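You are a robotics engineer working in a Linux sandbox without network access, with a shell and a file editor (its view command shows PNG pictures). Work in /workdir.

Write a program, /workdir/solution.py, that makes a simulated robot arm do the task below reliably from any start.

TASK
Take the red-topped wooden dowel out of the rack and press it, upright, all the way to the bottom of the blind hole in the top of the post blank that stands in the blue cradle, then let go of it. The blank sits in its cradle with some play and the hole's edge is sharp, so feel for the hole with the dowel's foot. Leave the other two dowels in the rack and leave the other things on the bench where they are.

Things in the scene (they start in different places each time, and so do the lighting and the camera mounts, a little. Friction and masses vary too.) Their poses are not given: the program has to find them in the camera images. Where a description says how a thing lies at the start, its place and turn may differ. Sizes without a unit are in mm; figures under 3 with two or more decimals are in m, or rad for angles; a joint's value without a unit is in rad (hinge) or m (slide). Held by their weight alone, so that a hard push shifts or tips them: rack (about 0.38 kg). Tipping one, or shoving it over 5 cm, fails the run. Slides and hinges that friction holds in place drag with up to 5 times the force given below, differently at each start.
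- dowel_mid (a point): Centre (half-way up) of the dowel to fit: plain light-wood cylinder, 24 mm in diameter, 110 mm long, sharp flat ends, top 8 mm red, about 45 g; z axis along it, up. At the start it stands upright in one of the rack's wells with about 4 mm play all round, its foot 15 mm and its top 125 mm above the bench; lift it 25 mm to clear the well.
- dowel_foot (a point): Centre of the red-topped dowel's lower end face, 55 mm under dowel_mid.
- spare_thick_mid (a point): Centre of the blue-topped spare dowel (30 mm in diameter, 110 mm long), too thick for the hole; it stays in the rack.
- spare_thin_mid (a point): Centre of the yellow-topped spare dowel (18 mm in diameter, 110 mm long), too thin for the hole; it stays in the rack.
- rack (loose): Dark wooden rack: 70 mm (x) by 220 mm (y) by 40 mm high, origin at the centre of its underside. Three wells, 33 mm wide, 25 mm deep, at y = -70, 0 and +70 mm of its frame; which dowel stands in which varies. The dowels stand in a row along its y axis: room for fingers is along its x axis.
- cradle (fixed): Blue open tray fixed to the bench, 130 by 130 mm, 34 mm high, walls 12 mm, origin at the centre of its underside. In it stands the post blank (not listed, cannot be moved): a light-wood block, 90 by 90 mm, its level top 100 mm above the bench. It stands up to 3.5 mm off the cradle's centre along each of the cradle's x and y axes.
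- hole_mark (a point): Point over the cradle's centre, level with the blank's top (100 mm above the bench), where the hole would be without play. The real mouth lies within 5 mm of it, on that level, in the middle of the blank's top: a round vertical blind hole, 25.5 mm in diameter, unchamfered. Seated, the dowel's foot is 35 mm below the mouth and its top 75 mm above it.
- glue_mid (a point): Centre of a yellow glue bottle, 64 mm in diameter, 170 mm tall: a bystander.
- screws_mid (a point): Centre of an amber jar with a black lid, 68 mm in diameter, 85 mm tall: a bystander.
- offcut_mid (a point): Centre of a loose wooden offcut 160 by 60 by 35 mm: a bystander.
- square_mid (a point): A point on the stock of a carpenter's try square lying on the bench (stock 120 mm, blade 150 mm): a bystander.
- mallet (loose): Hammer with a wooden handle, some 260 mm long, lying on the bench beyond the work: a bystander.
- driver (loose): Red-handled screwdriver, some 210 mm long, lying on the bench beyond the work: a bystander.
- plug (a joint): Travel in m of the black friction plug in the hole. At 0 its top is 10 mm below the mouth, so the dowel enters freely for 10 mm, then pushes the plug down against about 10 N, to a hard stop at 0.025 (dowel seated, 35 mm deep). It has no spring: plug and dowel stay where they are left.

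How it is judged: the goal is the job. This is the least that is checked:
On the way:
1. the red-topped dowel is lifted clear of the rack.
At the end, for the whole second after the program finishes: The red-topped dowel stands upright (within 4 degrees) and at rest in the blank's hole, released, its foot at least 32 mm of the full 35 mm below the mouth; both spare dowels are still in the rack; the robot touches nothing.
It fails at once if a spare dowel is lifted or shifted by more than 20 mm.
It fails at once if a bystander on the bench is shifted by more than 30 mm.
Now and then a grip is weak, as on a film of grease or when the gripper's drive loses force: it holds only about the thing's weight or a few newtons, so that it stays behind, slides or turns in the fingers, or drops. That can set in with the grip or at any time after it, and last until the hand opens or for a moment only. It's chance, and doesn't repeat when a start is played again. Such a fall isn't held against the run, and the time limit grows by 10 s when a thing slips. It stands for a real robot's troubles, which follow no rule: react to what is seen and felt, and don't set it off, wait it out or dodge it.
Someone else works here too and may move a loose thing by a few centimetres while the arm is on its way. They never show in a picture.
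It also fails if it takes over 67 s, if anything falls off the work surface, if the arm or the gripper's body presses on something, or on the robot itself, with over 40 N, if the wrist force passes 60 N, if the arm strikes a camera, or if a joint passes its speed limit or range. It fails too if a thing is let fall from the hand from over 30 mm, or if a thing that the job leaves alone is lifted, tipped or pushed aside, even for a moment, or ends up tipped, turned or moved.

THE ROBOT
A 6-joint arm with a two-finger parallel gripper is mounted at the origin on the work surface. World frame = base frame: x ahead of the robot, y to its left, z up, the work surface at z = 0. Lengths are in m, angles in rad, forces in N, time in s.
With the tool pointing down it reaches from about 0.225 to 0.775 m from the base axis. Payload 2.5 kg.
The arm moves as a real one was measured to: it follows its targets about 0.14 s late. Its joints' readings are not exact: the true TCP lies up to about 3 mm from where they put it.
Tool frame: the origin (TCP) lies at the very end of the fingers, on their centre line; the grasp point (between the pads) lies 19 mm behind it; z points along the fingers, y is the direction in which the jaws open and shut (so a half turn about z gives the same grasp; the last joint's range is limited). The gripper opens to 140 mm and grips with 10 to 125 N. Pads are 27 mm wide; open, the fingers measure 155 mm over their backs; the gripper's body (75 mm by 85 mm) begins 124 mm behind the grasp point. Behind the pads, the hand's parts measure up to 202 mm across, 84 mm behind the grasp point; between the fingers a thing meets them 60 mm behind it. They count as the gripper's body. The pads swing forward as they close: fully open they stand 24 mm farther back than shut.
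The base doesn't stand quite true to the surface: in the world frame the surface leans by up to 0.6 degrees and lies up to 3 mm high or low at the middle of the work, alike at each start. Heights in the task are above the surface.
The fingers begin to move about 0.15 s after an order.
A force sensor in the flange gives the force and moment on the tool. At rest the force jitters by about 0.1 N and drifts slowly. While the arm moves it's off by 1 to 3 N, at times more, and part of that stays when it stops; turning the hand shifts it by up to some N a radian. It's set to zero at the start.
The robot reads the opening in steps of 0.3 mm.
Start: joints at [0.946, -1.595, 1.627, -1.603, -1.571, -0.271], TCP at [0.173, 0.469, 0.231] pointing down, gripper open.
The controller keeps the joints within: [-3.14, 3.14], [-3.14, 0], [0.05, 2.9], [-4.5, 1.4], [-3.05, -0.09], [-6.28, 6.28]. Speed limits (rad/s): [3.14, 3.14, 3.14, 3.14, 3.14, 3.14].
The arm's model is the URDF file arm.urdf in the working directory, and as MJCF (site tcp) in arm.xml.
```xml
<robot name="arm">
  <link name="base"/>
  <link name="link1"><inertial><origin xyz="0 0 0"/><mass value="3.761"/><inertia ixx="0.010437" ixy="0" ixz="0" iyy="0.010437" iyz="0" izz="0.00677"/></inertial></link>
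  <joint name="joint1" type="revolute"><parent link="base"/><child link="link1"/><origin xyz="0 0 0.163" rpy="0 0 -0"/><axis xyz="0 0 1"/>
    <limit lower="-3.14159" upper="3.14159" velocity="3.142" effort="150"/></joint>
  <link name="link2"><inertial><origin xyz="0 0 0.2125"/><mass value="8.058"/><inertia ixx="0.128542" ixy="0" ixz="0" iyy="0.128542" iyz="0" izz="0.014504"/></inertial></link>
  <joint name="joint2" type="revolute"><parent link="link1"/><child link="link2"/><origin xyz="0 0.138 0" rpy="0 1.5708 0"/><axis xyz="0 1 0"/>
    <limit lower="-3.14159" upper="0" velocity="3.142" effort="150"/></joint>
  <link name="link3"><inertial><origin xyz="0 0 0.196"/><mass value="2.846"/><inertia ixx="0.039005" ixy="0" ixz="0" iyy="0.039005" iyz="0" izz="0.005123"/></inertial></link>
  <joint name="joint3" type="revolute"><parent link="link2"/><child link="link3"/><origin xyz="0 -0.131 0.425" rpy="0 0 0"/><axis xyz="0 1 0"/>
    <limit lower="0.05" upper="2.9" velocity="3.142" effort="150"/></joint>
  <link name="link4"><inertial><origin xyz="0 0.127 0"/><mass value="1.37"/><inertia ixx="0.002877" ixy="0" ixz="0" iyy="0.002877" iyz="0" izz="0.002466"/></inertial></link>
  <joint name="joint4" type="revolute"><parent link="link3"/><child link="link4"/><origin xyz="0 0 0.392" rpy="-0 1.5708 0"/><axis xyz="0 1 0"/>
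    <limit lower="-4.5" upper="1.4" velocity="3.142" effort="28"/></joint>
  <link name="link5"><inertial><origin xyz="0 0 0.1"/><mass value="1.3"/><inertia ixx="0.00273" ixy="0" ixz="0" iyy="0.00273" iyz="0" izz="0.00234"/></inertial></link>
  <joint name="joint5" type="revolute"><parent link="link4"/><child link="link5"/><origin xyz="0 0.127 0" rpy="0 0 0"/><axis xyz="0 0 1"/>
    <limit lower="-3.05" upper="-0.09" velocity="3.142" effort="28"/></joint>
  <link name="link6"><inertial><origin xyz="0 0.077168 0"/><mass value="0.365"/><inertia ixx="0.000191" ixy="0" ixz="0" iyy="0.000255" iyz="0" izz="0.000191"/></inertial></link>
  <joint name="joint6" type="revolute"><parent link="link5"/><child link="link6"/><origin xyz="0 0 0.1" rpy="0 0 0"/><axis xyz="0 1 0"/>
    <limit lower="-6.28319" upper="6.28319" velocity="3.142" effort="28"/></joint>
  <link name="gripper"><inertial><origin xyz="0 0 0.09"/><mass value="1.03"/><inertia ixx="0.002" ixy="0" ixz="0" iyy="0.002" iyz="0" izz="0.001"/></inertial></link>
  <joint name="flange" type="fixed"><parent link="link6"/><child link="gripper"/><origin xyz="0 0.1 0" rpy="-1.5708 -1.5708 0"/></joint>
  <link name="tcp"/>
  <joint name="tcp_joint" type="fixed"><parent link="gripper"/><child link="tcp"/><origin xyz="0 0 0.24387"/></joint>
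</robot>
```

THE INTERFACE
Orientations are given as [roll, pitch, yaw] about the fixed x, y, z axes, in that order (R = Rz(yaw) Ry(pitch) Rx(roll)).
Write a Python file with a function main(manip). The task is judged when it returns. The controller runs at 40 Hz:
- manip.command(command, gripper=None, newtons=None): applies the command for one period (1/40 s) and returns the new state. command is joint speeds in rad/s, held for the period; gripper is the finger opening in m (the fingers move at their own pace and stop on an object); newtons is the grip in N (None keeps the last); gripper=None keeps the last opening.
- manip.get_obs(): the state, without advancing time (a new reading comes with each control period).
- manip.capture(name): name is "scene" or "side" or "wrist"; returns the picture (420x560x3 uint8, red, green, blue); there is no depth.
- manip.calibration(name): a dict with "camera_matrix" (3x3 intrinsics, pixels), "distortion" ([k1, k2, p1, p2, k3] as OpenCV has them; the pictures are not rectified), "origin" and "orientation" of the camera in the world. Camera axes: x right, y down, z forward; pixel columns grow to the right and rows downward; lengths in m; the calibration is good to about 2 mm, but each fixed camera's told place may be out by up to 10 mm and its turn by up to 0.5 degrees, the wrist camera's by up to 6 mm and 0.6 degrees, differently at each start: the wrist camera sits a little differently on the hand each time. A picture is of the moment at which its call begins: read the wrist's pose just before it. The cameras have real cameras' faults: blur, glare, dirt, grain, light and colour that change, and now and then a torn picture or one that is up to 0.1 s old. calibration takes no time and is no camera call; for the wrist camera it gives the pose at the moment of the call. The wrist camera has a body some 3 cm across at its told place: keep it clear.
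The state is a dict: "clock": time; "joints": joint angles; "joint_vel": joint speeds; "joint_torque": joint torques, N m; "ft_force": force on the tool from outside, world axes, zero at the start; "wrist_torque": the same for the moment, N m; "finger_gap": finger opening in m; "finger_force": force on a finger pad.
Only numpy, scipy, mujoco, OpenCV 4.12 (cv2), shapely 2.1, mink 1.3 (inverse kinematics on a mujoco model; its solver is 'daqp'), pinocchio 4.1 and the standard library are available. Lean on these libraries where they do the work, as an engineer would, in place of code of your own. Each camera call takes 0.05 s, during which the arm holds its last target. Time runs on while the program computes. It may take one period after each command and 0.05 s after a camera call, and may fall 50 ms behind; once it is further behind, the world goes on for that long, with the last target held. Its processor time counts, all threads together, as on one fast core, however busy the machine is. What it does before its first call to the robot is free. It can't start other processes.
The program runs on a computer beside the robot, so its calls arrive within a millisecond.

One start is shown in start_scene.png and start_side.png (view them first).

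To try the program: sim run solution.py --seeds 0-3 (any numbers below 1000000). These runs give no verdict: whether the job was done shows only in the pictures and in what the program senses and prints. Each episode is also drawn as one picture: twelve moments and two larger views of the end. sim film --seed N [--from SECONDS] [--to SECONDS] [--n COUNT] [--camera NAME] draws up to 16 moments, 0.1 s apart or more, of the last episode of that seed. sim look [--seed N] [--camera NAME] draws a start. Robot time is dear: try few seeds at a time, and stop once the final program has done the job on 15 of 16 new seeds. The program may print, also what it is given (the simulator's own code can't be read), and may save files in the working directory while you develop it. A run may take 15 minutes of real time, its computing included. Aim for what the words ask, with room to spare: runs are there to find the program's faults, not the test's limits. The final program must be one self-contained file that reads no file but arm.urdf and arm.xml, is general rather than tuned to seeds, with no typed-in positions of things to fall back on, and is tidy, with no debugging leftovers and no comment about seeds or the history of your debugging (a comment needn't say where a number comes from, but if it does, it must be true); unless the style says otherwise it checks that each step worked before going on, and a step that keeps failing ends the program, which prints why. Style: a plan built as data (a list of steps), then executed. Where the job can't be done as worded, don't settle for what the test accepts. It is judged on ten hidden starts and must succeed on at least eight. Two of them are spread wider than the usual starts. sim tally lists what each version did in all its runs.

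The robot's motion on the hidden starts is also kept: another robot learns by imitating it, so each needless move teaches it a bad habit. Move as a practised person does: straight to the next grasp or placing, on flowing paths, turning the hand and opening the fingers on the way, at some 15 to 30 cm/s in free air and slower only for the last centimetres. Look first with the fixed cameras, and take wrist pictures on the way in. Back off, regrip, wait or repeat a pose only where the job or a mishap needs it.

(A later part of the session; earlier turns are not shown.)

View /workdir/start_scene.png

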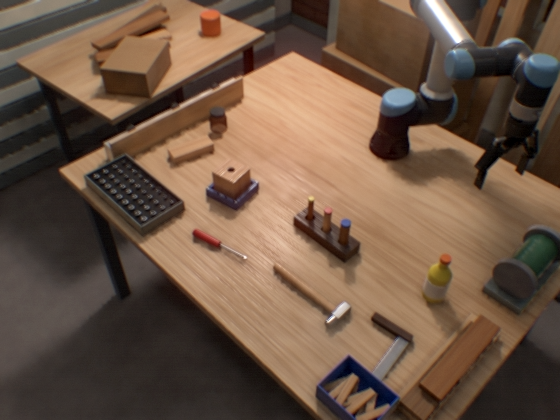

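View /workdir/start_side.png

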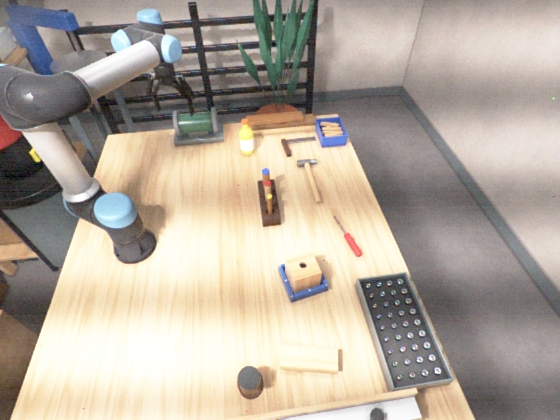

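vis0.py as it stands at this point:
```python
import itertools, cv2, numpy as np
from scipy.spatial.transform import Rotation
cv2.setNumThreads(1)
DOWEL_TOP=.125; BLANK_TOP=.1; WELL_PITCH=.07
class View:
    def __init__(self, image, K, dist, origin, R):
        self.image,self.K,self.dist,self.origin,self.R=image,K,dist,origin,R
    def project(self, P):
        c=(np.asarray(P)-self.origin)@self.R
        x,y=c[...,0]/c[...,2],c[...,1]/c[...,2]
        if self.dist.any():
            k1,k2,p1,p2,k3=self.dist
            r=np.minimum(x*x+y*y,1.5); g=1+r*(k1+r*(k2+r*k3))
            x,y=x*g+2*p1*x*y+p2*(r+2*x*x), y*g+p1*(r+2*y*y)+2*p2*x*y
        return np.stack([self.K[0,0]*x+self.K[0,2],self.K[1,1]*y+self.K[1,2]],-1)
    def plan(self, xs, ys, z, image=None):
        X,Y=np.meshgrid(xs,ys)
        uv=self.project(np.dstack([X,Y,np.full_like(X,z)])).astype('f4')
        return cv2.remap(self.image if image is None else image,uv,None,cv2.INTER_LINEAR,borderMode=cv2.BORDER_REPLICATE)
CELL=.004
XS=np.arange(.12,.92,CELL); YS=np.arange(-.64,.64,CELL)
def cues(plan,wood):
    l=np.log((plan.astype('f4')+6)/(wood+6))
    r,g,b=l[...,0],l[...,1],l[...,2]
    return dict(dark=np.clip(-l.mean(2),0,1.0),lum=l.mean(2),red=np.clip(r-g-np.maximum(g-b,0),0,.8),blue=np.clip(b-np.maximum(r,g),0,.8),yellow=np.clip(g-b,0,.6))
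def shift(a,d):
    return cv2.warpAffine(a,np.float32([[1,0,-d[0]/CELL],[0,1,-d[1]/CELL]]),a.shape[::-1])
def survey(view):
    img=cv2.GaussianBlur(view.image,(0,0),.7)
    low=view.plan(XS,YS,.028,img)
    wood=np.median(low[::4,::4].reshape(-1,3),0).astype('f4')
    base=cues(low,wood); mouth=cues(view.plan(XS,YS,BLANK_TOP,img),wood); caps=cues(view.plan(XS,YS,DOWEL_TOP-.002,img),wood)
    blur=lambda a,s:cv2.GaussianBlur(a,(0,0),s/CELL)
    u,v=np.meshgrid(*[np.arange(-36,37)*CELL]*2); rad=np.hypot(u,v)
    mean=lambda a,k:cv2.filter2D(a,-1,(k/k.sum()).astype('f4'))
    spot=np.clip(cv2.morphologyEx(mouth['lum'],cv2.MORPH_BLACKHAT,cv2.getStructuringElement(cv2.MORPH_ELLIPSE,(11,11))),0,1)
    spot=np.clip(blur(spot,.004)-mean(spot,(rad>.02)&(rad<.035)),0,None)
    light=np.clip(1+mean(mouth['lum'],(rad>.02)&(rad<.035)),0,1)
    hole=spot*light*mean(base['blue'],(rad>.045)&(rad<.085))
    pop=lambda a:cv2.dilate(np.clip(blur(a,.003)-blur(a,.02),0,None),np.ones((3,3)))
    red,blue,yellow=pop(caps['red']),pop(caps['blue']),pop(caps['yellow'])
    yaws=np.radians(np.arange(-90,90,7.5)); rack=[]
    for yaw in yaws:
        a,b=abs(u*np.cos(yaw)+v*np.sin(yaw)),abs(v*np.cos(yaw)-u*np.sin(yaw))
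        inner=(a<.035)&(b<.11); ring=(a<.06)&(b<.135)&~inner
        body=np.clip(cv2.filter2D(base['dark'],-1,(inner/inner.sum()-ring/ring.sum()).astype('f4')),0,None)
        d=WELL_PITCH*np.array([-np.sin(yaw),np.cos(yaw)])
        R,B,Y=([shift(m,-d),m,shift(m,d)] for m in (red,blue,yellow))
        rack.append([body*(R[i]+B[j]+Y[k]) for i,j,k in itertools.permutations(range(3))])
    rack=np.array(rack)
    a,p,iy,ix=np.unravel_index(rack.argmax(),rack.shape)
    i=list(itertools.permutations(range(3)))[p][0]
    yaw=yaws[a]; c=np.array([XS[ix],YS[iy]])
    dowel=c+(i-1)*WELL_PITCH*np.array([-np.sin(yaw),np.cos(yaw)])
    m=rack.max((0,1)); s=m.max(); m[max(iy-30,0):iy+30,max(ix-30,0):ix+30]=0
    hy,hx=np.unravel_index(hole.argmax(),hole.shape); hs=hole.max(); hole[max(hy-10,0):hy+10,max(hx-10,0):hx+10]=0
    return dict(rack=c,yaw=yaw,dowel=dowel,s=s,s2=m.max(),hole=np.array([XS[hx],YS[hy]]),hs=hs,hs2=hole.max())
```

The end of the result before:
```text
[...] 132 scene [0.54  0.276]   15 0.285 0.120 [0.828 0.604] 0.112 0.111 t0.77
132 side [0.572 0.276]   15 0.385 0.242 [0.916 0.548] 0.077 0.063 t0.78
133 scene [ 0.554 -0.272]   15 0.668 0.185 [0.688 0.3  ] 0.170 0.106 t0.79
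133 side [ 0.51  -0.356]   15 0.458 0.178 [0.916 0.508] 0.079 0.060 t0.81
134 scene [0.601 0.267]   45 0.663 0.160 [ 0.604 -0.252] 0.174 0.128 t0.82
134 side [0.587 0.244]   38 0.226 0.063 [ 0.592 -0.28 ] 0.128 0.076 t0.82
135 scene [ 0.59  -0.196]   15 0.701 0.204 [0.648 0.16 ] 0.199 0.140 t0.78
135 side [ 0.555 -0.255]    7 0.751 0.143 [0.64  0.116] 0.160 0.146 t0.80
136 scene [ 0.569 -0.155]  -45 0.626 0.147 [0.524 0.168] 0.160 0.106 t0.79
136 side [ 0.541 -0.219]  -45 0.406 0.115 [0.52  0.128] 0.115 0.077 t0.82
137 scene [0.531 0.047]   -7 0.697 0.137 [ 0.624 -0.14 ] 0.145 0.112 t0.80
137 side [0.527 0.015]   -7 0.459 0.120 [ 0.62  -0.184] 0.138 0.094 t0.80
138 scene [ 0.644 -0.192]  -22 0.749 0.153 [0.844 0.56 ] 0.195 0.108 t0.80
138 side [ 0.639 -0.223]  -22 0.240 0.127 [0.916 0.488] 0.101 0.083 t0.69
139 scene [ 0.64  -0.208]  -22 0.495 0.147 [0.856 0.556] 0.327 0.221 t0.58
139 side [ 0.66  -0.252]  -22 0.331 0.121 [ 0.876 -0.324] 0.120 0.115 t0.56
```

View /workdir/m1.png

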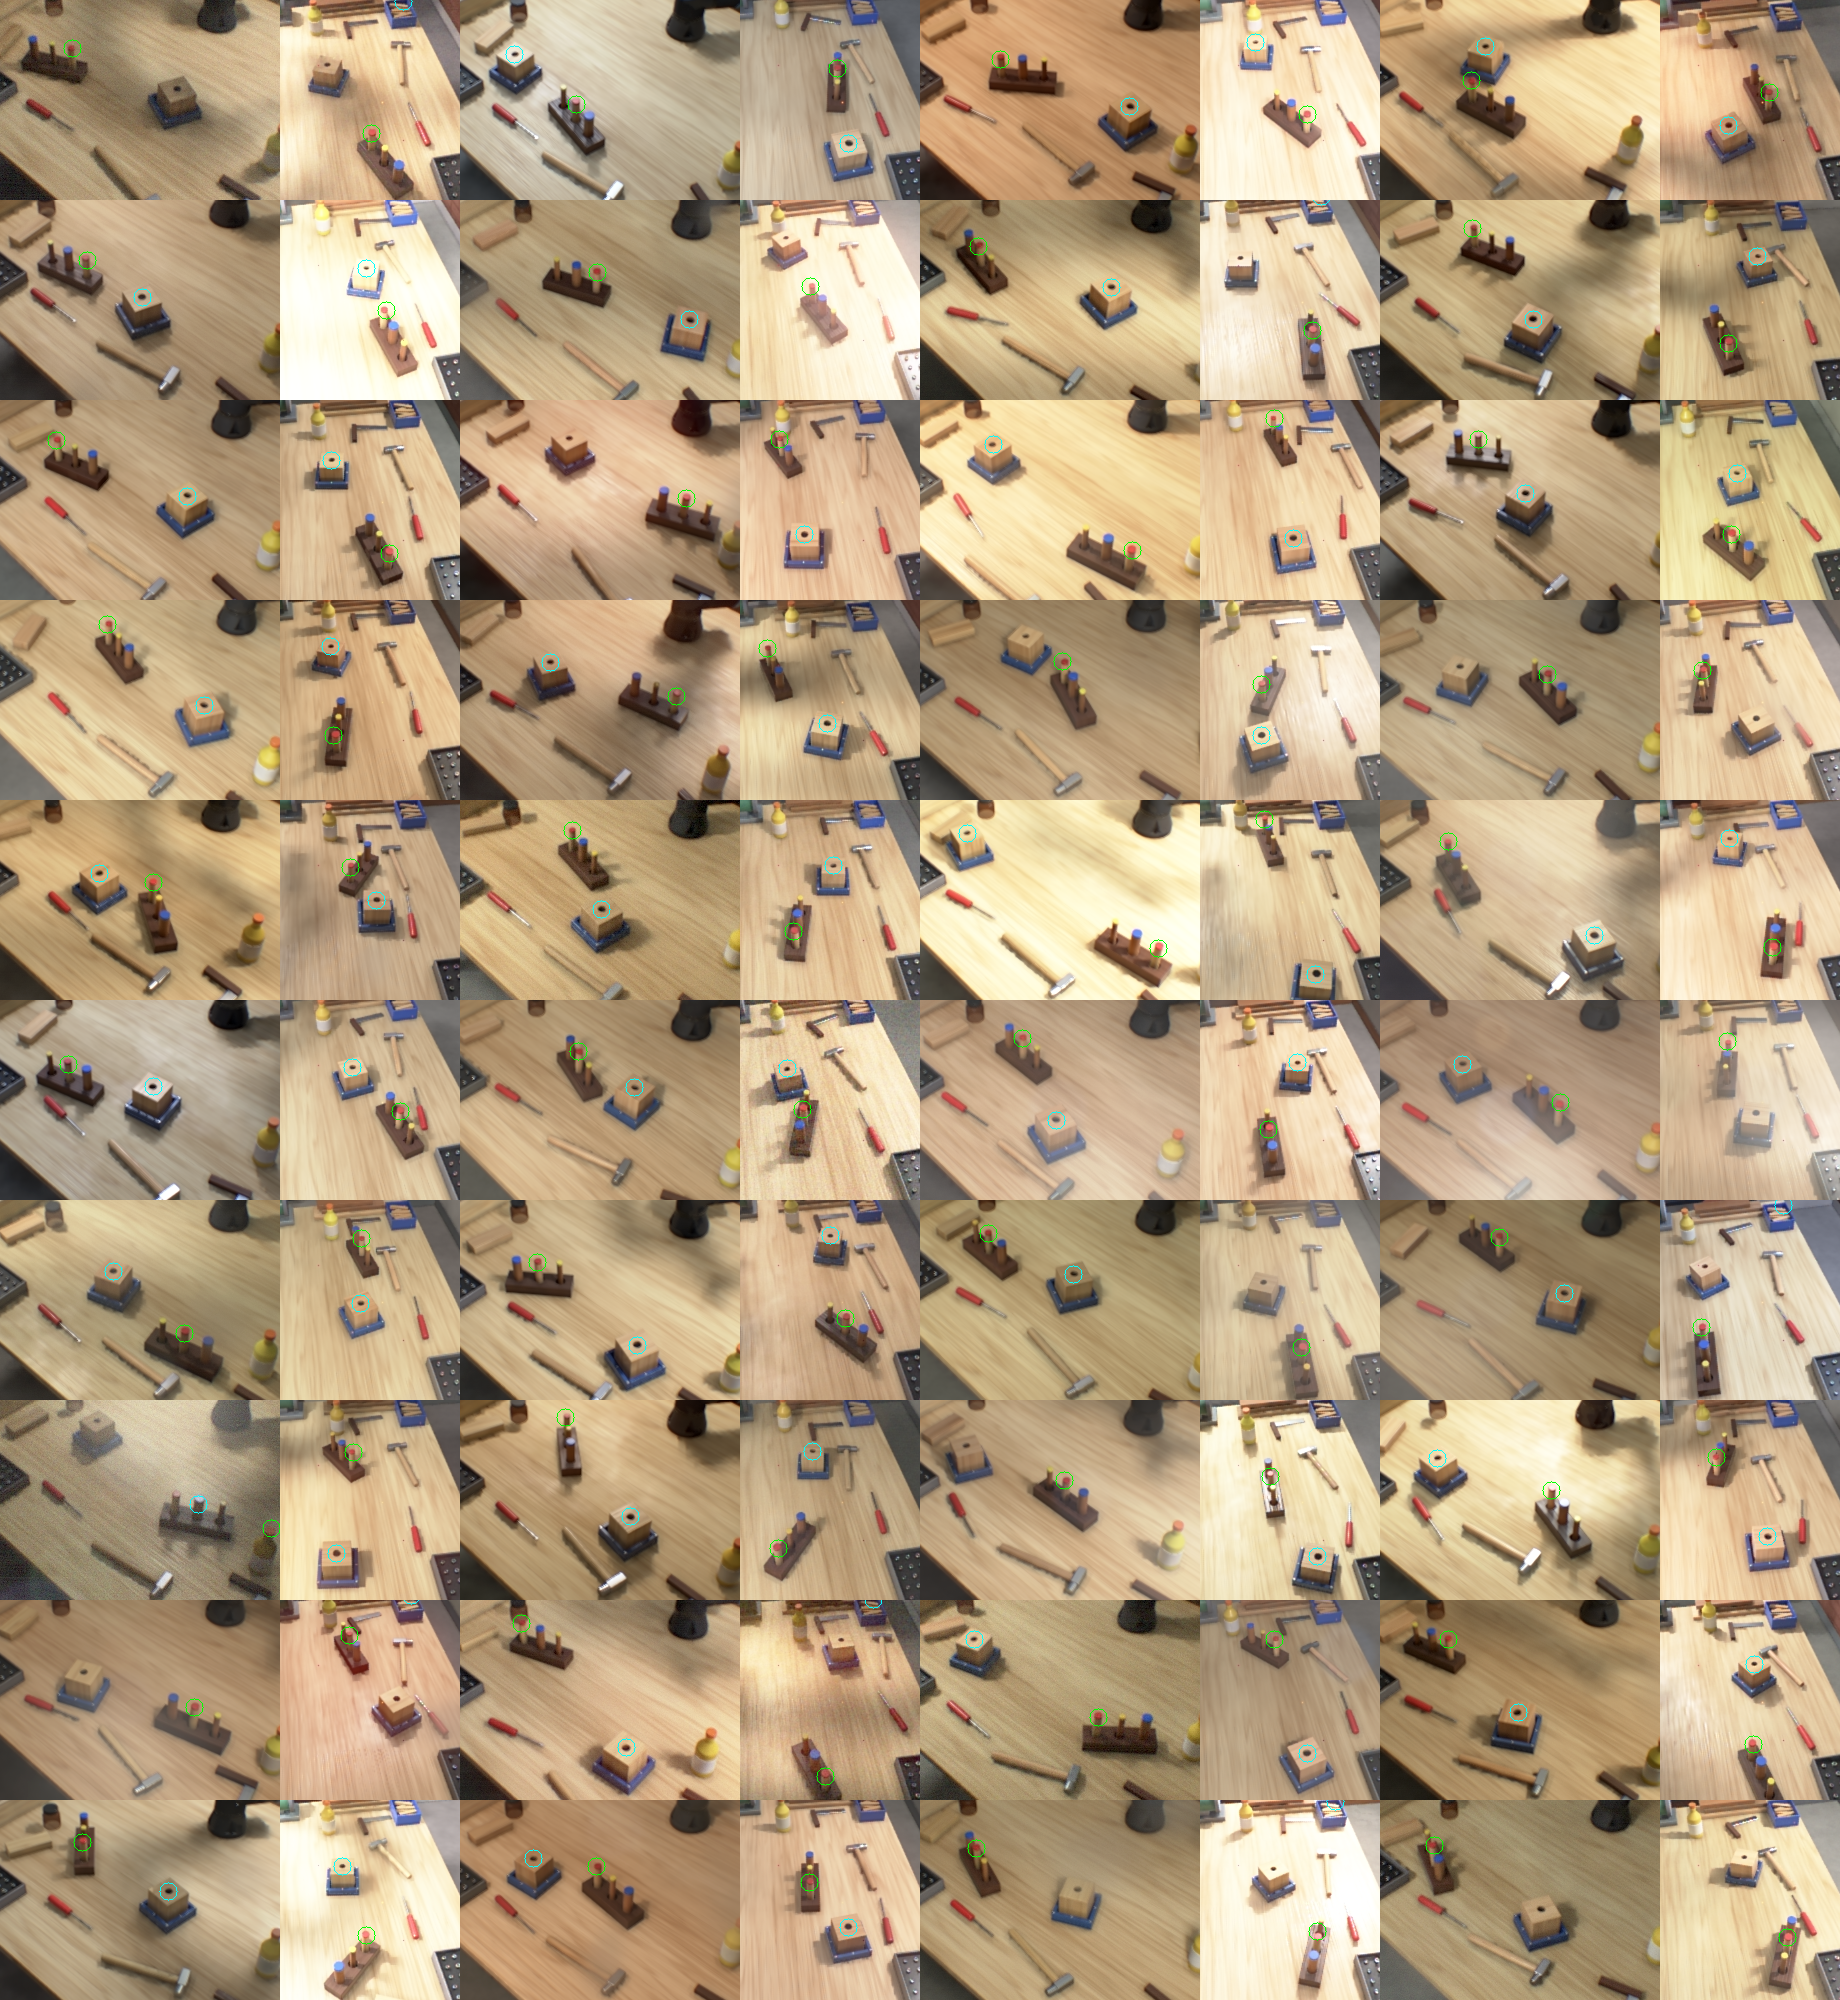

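```bash
cd /workdir; sed -i 's/^    pop=lambda/    hole*=np.hypot(*np.meshgrid(XS,YS))<.8\n    pop=lambda/' vis0.py
cat > ex_body.py <<'E'

import mujoco, mink, pickle, time
DT=.025
class Arm:
    def __init__(s,manip):
        s.m=manip; s.model=mujoco.MjModel.from_xml_path('arm.xml'); s.data=mujoco.MjData(s.model)
        s.cfg=mink.Configuration(s.model); s.task=mink.FrameTask('tcp','site',1.,.3)
        s.obs=manip.get_obs(); s.cfg.update(s.obs['joints']); s.p,s.R=s.fk(s.obs['joints']); s.log=[]; s.pics=[]; s.tag=''
    def fk(s,q):
        s.data.qpos[:]=q; mujoco.mj_kinematics(s.model,s.data); return s.data.site_xpos[0].copy(),s.data.site_xmat[0].reshape(3,3).copy()
    def step(s,p,R,g=None,n=None):
        s.p,s.R=p,R; q0=s.cfg.q.copy()
        s.task.set_target(mink.SE3.from_rotation_and_translation(mink.SO3.from_matrix(R),p))
        for _ in range(2): s.cfg.integrate_inplace(mink.solve_ik(s.cfg,[s.task],DT,'daqp',1e-8),DT)
        s.obs=s.m.command((s.cfg.q-q0)/DT,g,n); s.log.append((s.tag,s.obs,s.cfg.q.copy(),p.copy(),s.fk(s.obs['joints'])[0]))
    def move(s,p,R,T,g=None,n=None,every=0,stop=None):
        p0=s.p.copy(); R0=s.R; w=Rotation.from_matrix(R@R0.T).as_rotvec(); N=int(T/DT)
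        for i in range(1,N+1):
            t=i/N; a=t*t*(3-2*t)
            s.step(p0+a*(np.array(p)-p0),Rotation.from_rotvec(a*w).as_matrix()@R0,g,n)
            if every and i%every==0: s.look('wrist')
            if stop and stop(): return True
    def look(s,n):
        o=s.m.get_obs(); c=s.m.calibration(n); im=s.m.capture(n); s.pics.append((s.tag,n,o,c,im))
        return View(im,c['camera_matrix'],c['distortion'],c['origin'],Rotation.from_euler('xyz',c['orientation']).as_matrix())
def down(yaw):
    return np.array([[-np.sin(yaw),np.cos(yaw),0],[np.cos(yaw),np.sin(yaw),0],[0,0,-1]]).T
def main(manip):
    a=Arm(manip)
    try: run(a)
    finally: pickle.dump((a.log,a.pics),open('d/e%d.pkl'%(time.time()*10%1e7),'wb'))
def run(a):
    a.tag='start';a.look('wrist')
    r1=survey(a.look('scene')); r2=survey(a.look('side')); print(r1,r2)
    d=(r1['dowel']+r2['dowel'])/2; h=(r1['hole']+r2['hole'])/2; R=down((r1['yaw']+r2['yaw'])/2)
    a.tag='go';a.move([*d,.21],R,2.2,.07,every=16); a.move(a.p,R,.4)
    for z in (.21,.15):
        a.tag='over';a.move([*d,z],R,.6); a.move(a.p,R,.3); v=a.look('wrist')
        g=np.arange(-.03,.03,.0005); P=cv2.GaussianBlur(v.plan(d[0]+g,d[1]+g,.123),(0,0),1).astype('f4')+5
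        m=np.log(P[...,0]/P[...,1]); m=cv2.blur(m,(30,30)); iy,ix=np.unravel_index(m.argmax(),m.shape); d=d+[g[ix],g[iy]]; print(d)
    a.tag='down';a.move([*d,.15],R,.3);a.move([*d,.08],R,.8,every=10); a.move(a.p,R,.3);a.look('wrist')
    a.tag='close';a.move(a.p,R,1.,0.,60); a.look('wrist'); print(a.obs)
    a.tag='lift';a.move([*d,.25],R,1.2,every=8)
    a.tag='carry';a.move([*h,.25],R,1.6,every=10);a.move(a.p,R,.3);a.look('wrist');a.look('scene');a.look('side')
    for z in (.22,.2,.18):
        a.tag='hover';a.move([*h,z],R,.4);a.move(a.p,R,.3);a.look('wrist')
    a.tag='touch'; h=h+R[:2,0]*-.022; a.move([*h,.175],R,.5);a.move(a.p,R,.4);a.look('wrist'); f0=a.obs['ft_force'][2]
    for i in range(200):
        a.step(a.p-[0,0,.004*DT],R)
        if a.obs['ft_force'][2]-f0>12: break
    a.tag='hold';a.move(a.p,R,.6);a.look('wrist')
    a.tag='slide';a.move(a.p+R[:,1]*.004,R,1.);a.move(a.p+R[:,0]*-.004,R,1.)
    a.tag='up';a.move(a.p+[0,0,.01],R,.6);a.move(a.p,R,.3)
E
cat vis0.py ex_body.py > ex.py; sim run ex.py --seeds 0-1; ls d pics
```

```text
seed 0: ran (22.99 s, 0.79 s of it while the program computed)
  peaks (forces smoothed over 0.04 s; joint_speed as a share of its limit): {'wrist_N': 15.78, 'joint_speed': 0.47}
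  printed:
    {'rack': array([ 0.516, -0.22 ]), 'yaw': np.float64(0.0), 'dowel': array([ 0.516, -0.15 ]), 's': np.float32(0.5677672), 's2': np.float32(0.14970122), 'hole': array([0.608, 0.104]), 'hs': np.float32(0.20034833), 'hs2': np.float32(0.030944293)} {'rack': array([ 0.52 , -0.232]), 'yaw': np.float64(0.0), 'dowel': array([ 0.52 , -0.162]), 's': np.float32(0.67263126), 's2': np.float32(0.12882482), 'hole': array([0.62, 0.1 ]), 'hs': np.float32(0.13856195), 'hs2': np.float32(0.03643084)}
    [ 0.53  -0.157]
    [ 0.5205 -0.157 ]
    {'clock': 8.1417, 'joints': array([-0.54198 , -1.409112,  1.825668, -1.98726 , -1.5708  , -2.11278 ]), 'joint_vel': array([-0.00103675,  0.00056651, -0.00119393,  0.00019139, -0.00036092,
            0.00040409]), 'joint_torque': array([ 1.10520294e-01, -2.96075314e+01, -2.21222258e+01, -2.68692432e+00,
            3.46756191e-03, -9.70258066e-03]), 'ft_force': array([-2.2584322 ,  0.55980396, -0.09671031]), 'wrist_torque': array([ 0.03326382,  0.08914457, -0.00067039]), 'finger_force': 58.38256395865429, 'finger_gap': 0.022102}
seed 1: ran (24.46 s, 0.41 s of it while the program computed)
  peaks (forces smoothed over 0.04 s; joint_speed as a share of its limit): {'wrist_N': 3.56, 'joint_speed': 0.59}
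  printed:
    {'rack': array([ 0.552, -0.14 ]), 'yaw': np.float64(0.5235987755982988), 'dowel': array([ 0.587     , -0.20062178]), 's': np.float32(0.5846183), 's2': np.float32(0.16745184), 'hole': array([0.656, 0.188]), 'hs': np.float32(0.18806784), 'hs2': np.float32(0.02093572)} {'rack': array([ 0.544, -0.16 ]), 'yaw': np.float64(0.5235987755982988), 'dowel': array([ 0.579     , -0.22062178]), 's': np.float32(0.6456282), 's2': np.float32(0.14906357), 'hole': array([0.648, 0.172]), 'hs': np.float32(0.17007385), 'hs2': np.float32(0.044135097)}
    [ 0.5775     -0.21262178]
    [ 0.578      -0.21262178]
    {'clock': 7.7583, 'joints': array([-0.571824, -1.245792,  1.61622 , -1.94112 , -1.5708  , -2.66622 ]), 'joint_vel': array([-7.42378311e-04,  1.50508466e-04,  1.48860631e-04,  6.92620040e-05,
           -2.24073862e-04, -7.44593082e-04]), 'joint_torque': array([ 1.36179944e-01, -3.71983829e+01, -2.24493340e+01, -2.68417604e+00,
            4.65023618e-03, -4.19358651e-03]), 'ft_force': array([ 2.02183264,  3.35668623, -0.22531314]), 'wrist_torque': array([ 0.03309609, -0.00572173, -0.04082408]), 'finger_force': 19.272872507572174, 'finger_gap': 0.02313}
seed 0 drawn, picture: /workdir/pics/film_4_0.png
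seed 1 drawn, picture: /workdir/pics/film_4_1.png
2 run
d:
e2177228.pkl
e2177337.pkl
s21708044_1071.pkl
s21708373_1070.pkl

pics:
film_4_0.png
film_4_1.png
look_1.png
look_10.png
look_11.png
look_12.png
look_13.png
look_14.png
look_15.png
look_16.png
look_17.png
look_18.png
look_19.png
look_2.png
look_20.png
look_3.png
look_4.png
look_5.png
look_6.png
look_7.png
look_8.png
look_9.png
```

```bash
cd /workdir; cat > t2.py <<'E'
import pickle,glob,cv2,numpy as np
for k,f in enumerate(sorted(glob.glob('d/e*.pkl'))):
    log,pics=pickle.load(open(f,'rb'))
    T=[]
    for i,(tag,n,o,c,im) in enumerate(pics):
        if n!='wrist': continue
        im=im[...,::-1].copy(); cv2.putText(im,f'{i} {tag} {o["clock"]:.1f}',(5,20),0,.7,(0,255,0),2); T.append(cv2.resize(im,None,fx=.7,fy=.7,interpolation=cv2.INTER_AREA))
    while len(T)%5: T.append(T[0]*0)
    cv2.imwrite(f'm{k+1}.png',np.vstack([np.hstack(T[i:i+5]) for i in range(0,len(T),5)]))
E
python t2.py; python -c "import matplotlib"
```

View /workdir/m1.png

View /workdir/m2.png

View /workdir/pics/film_4_1.png

```text
Traceback (most recent call last):
  File "<string>", line 1, in <module>
    import matplotlib
ModuleNotFoundError: No module named 'matplotlib'
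```

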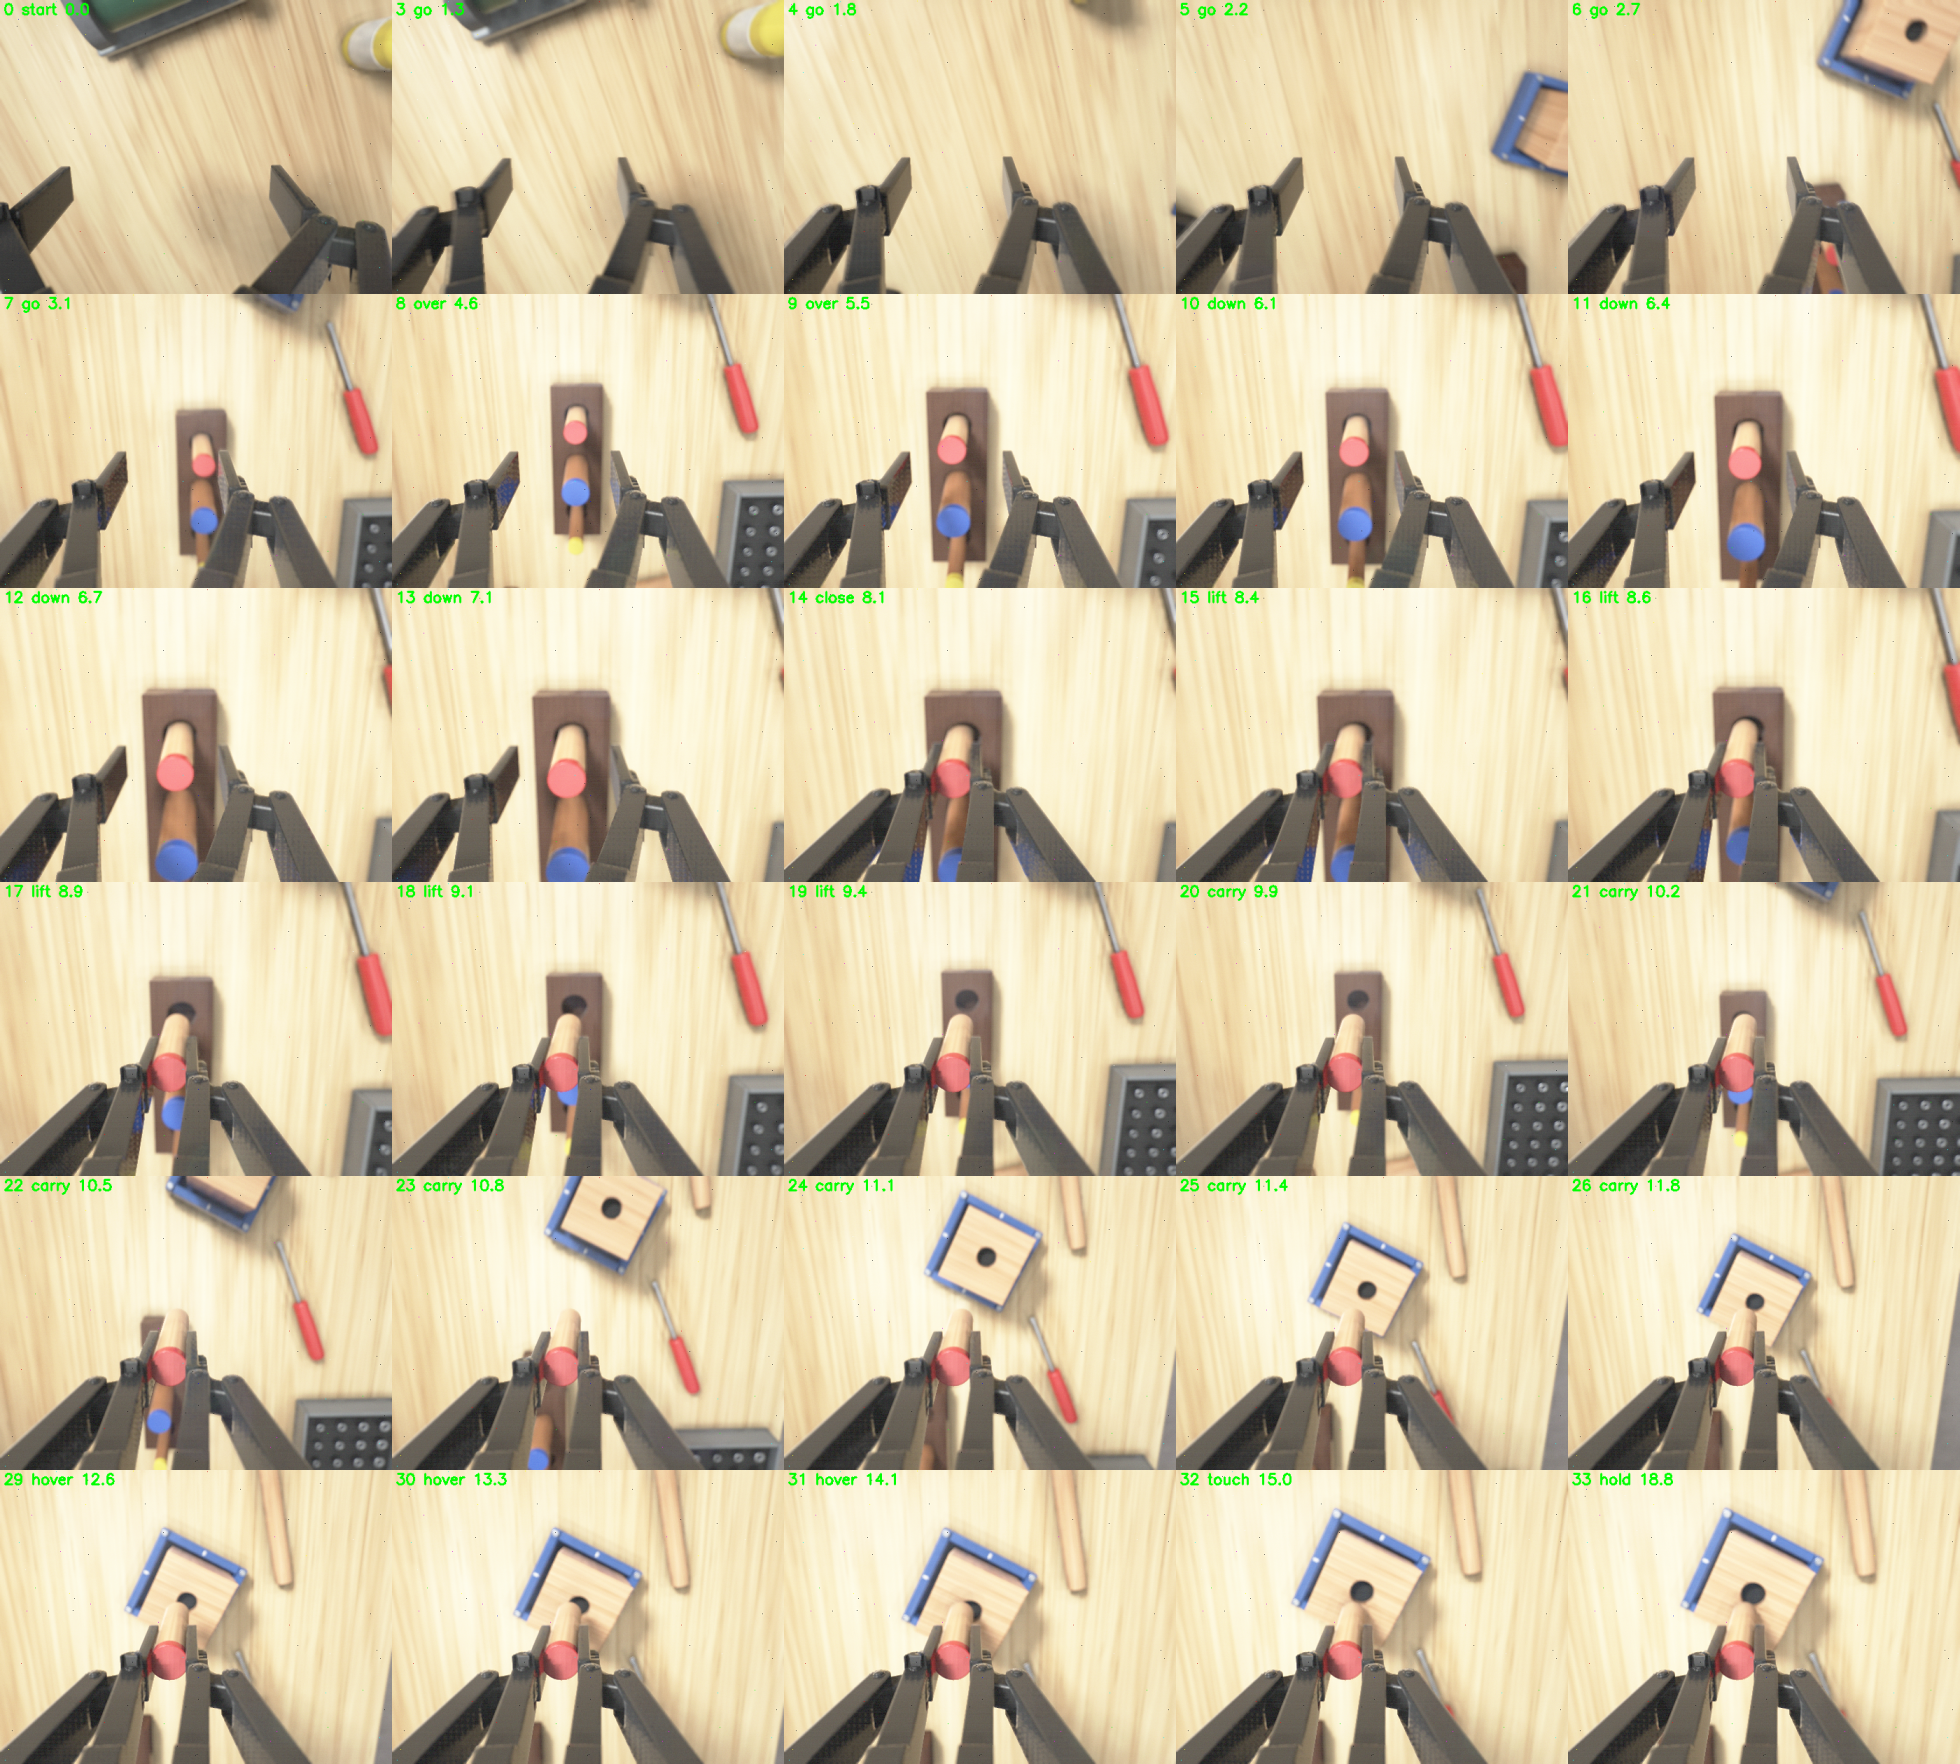

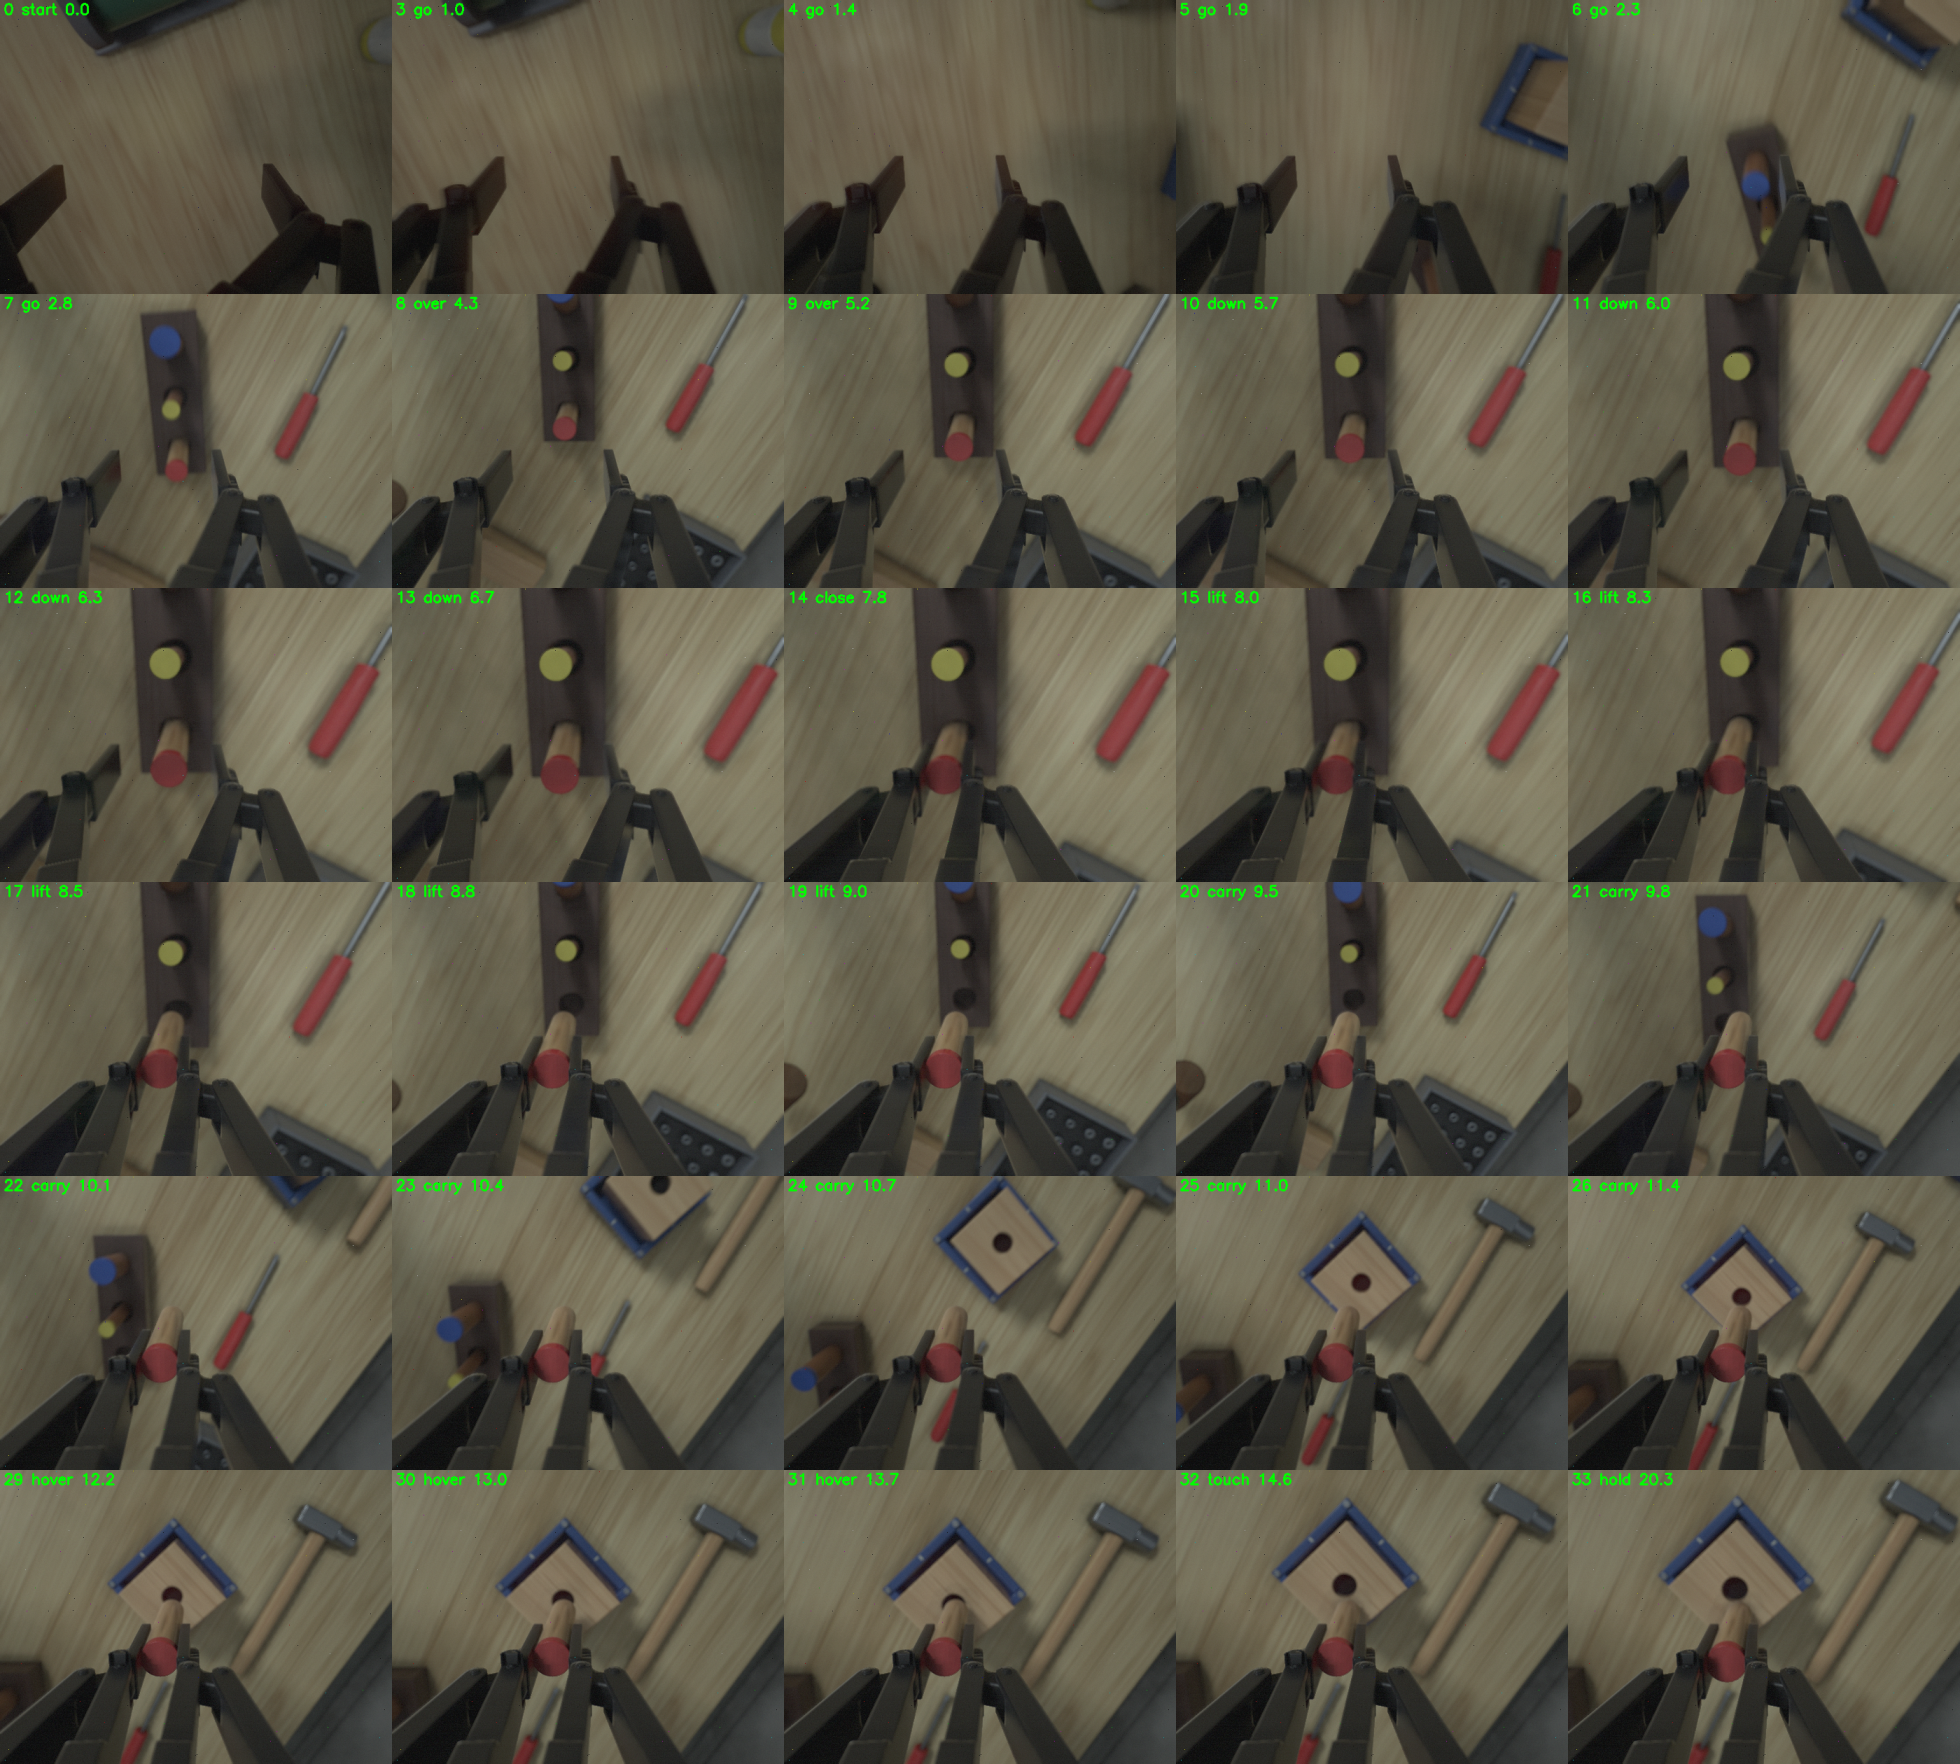

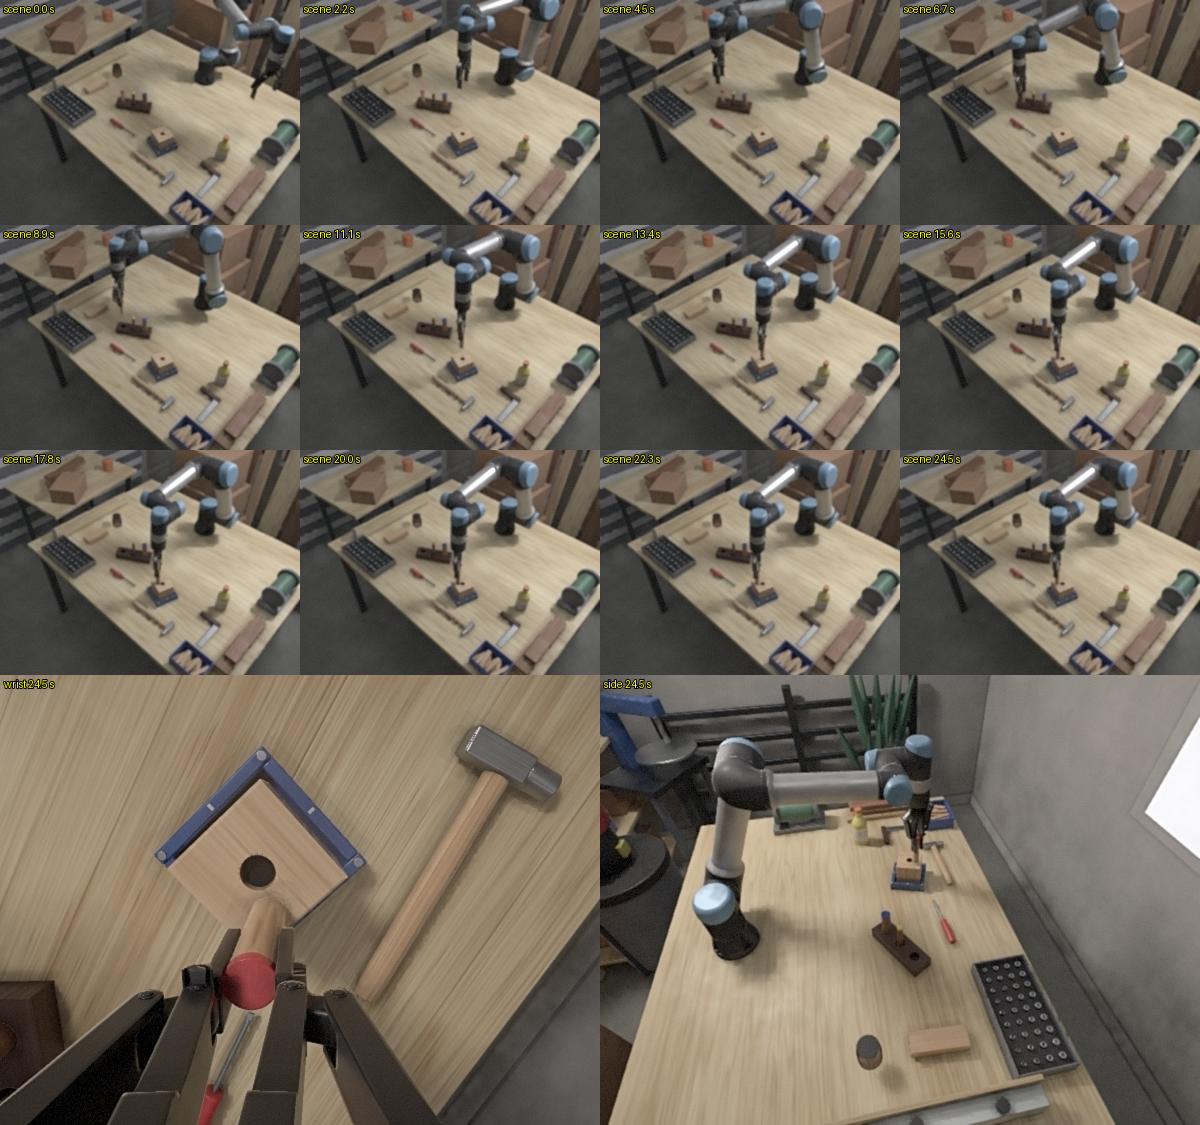

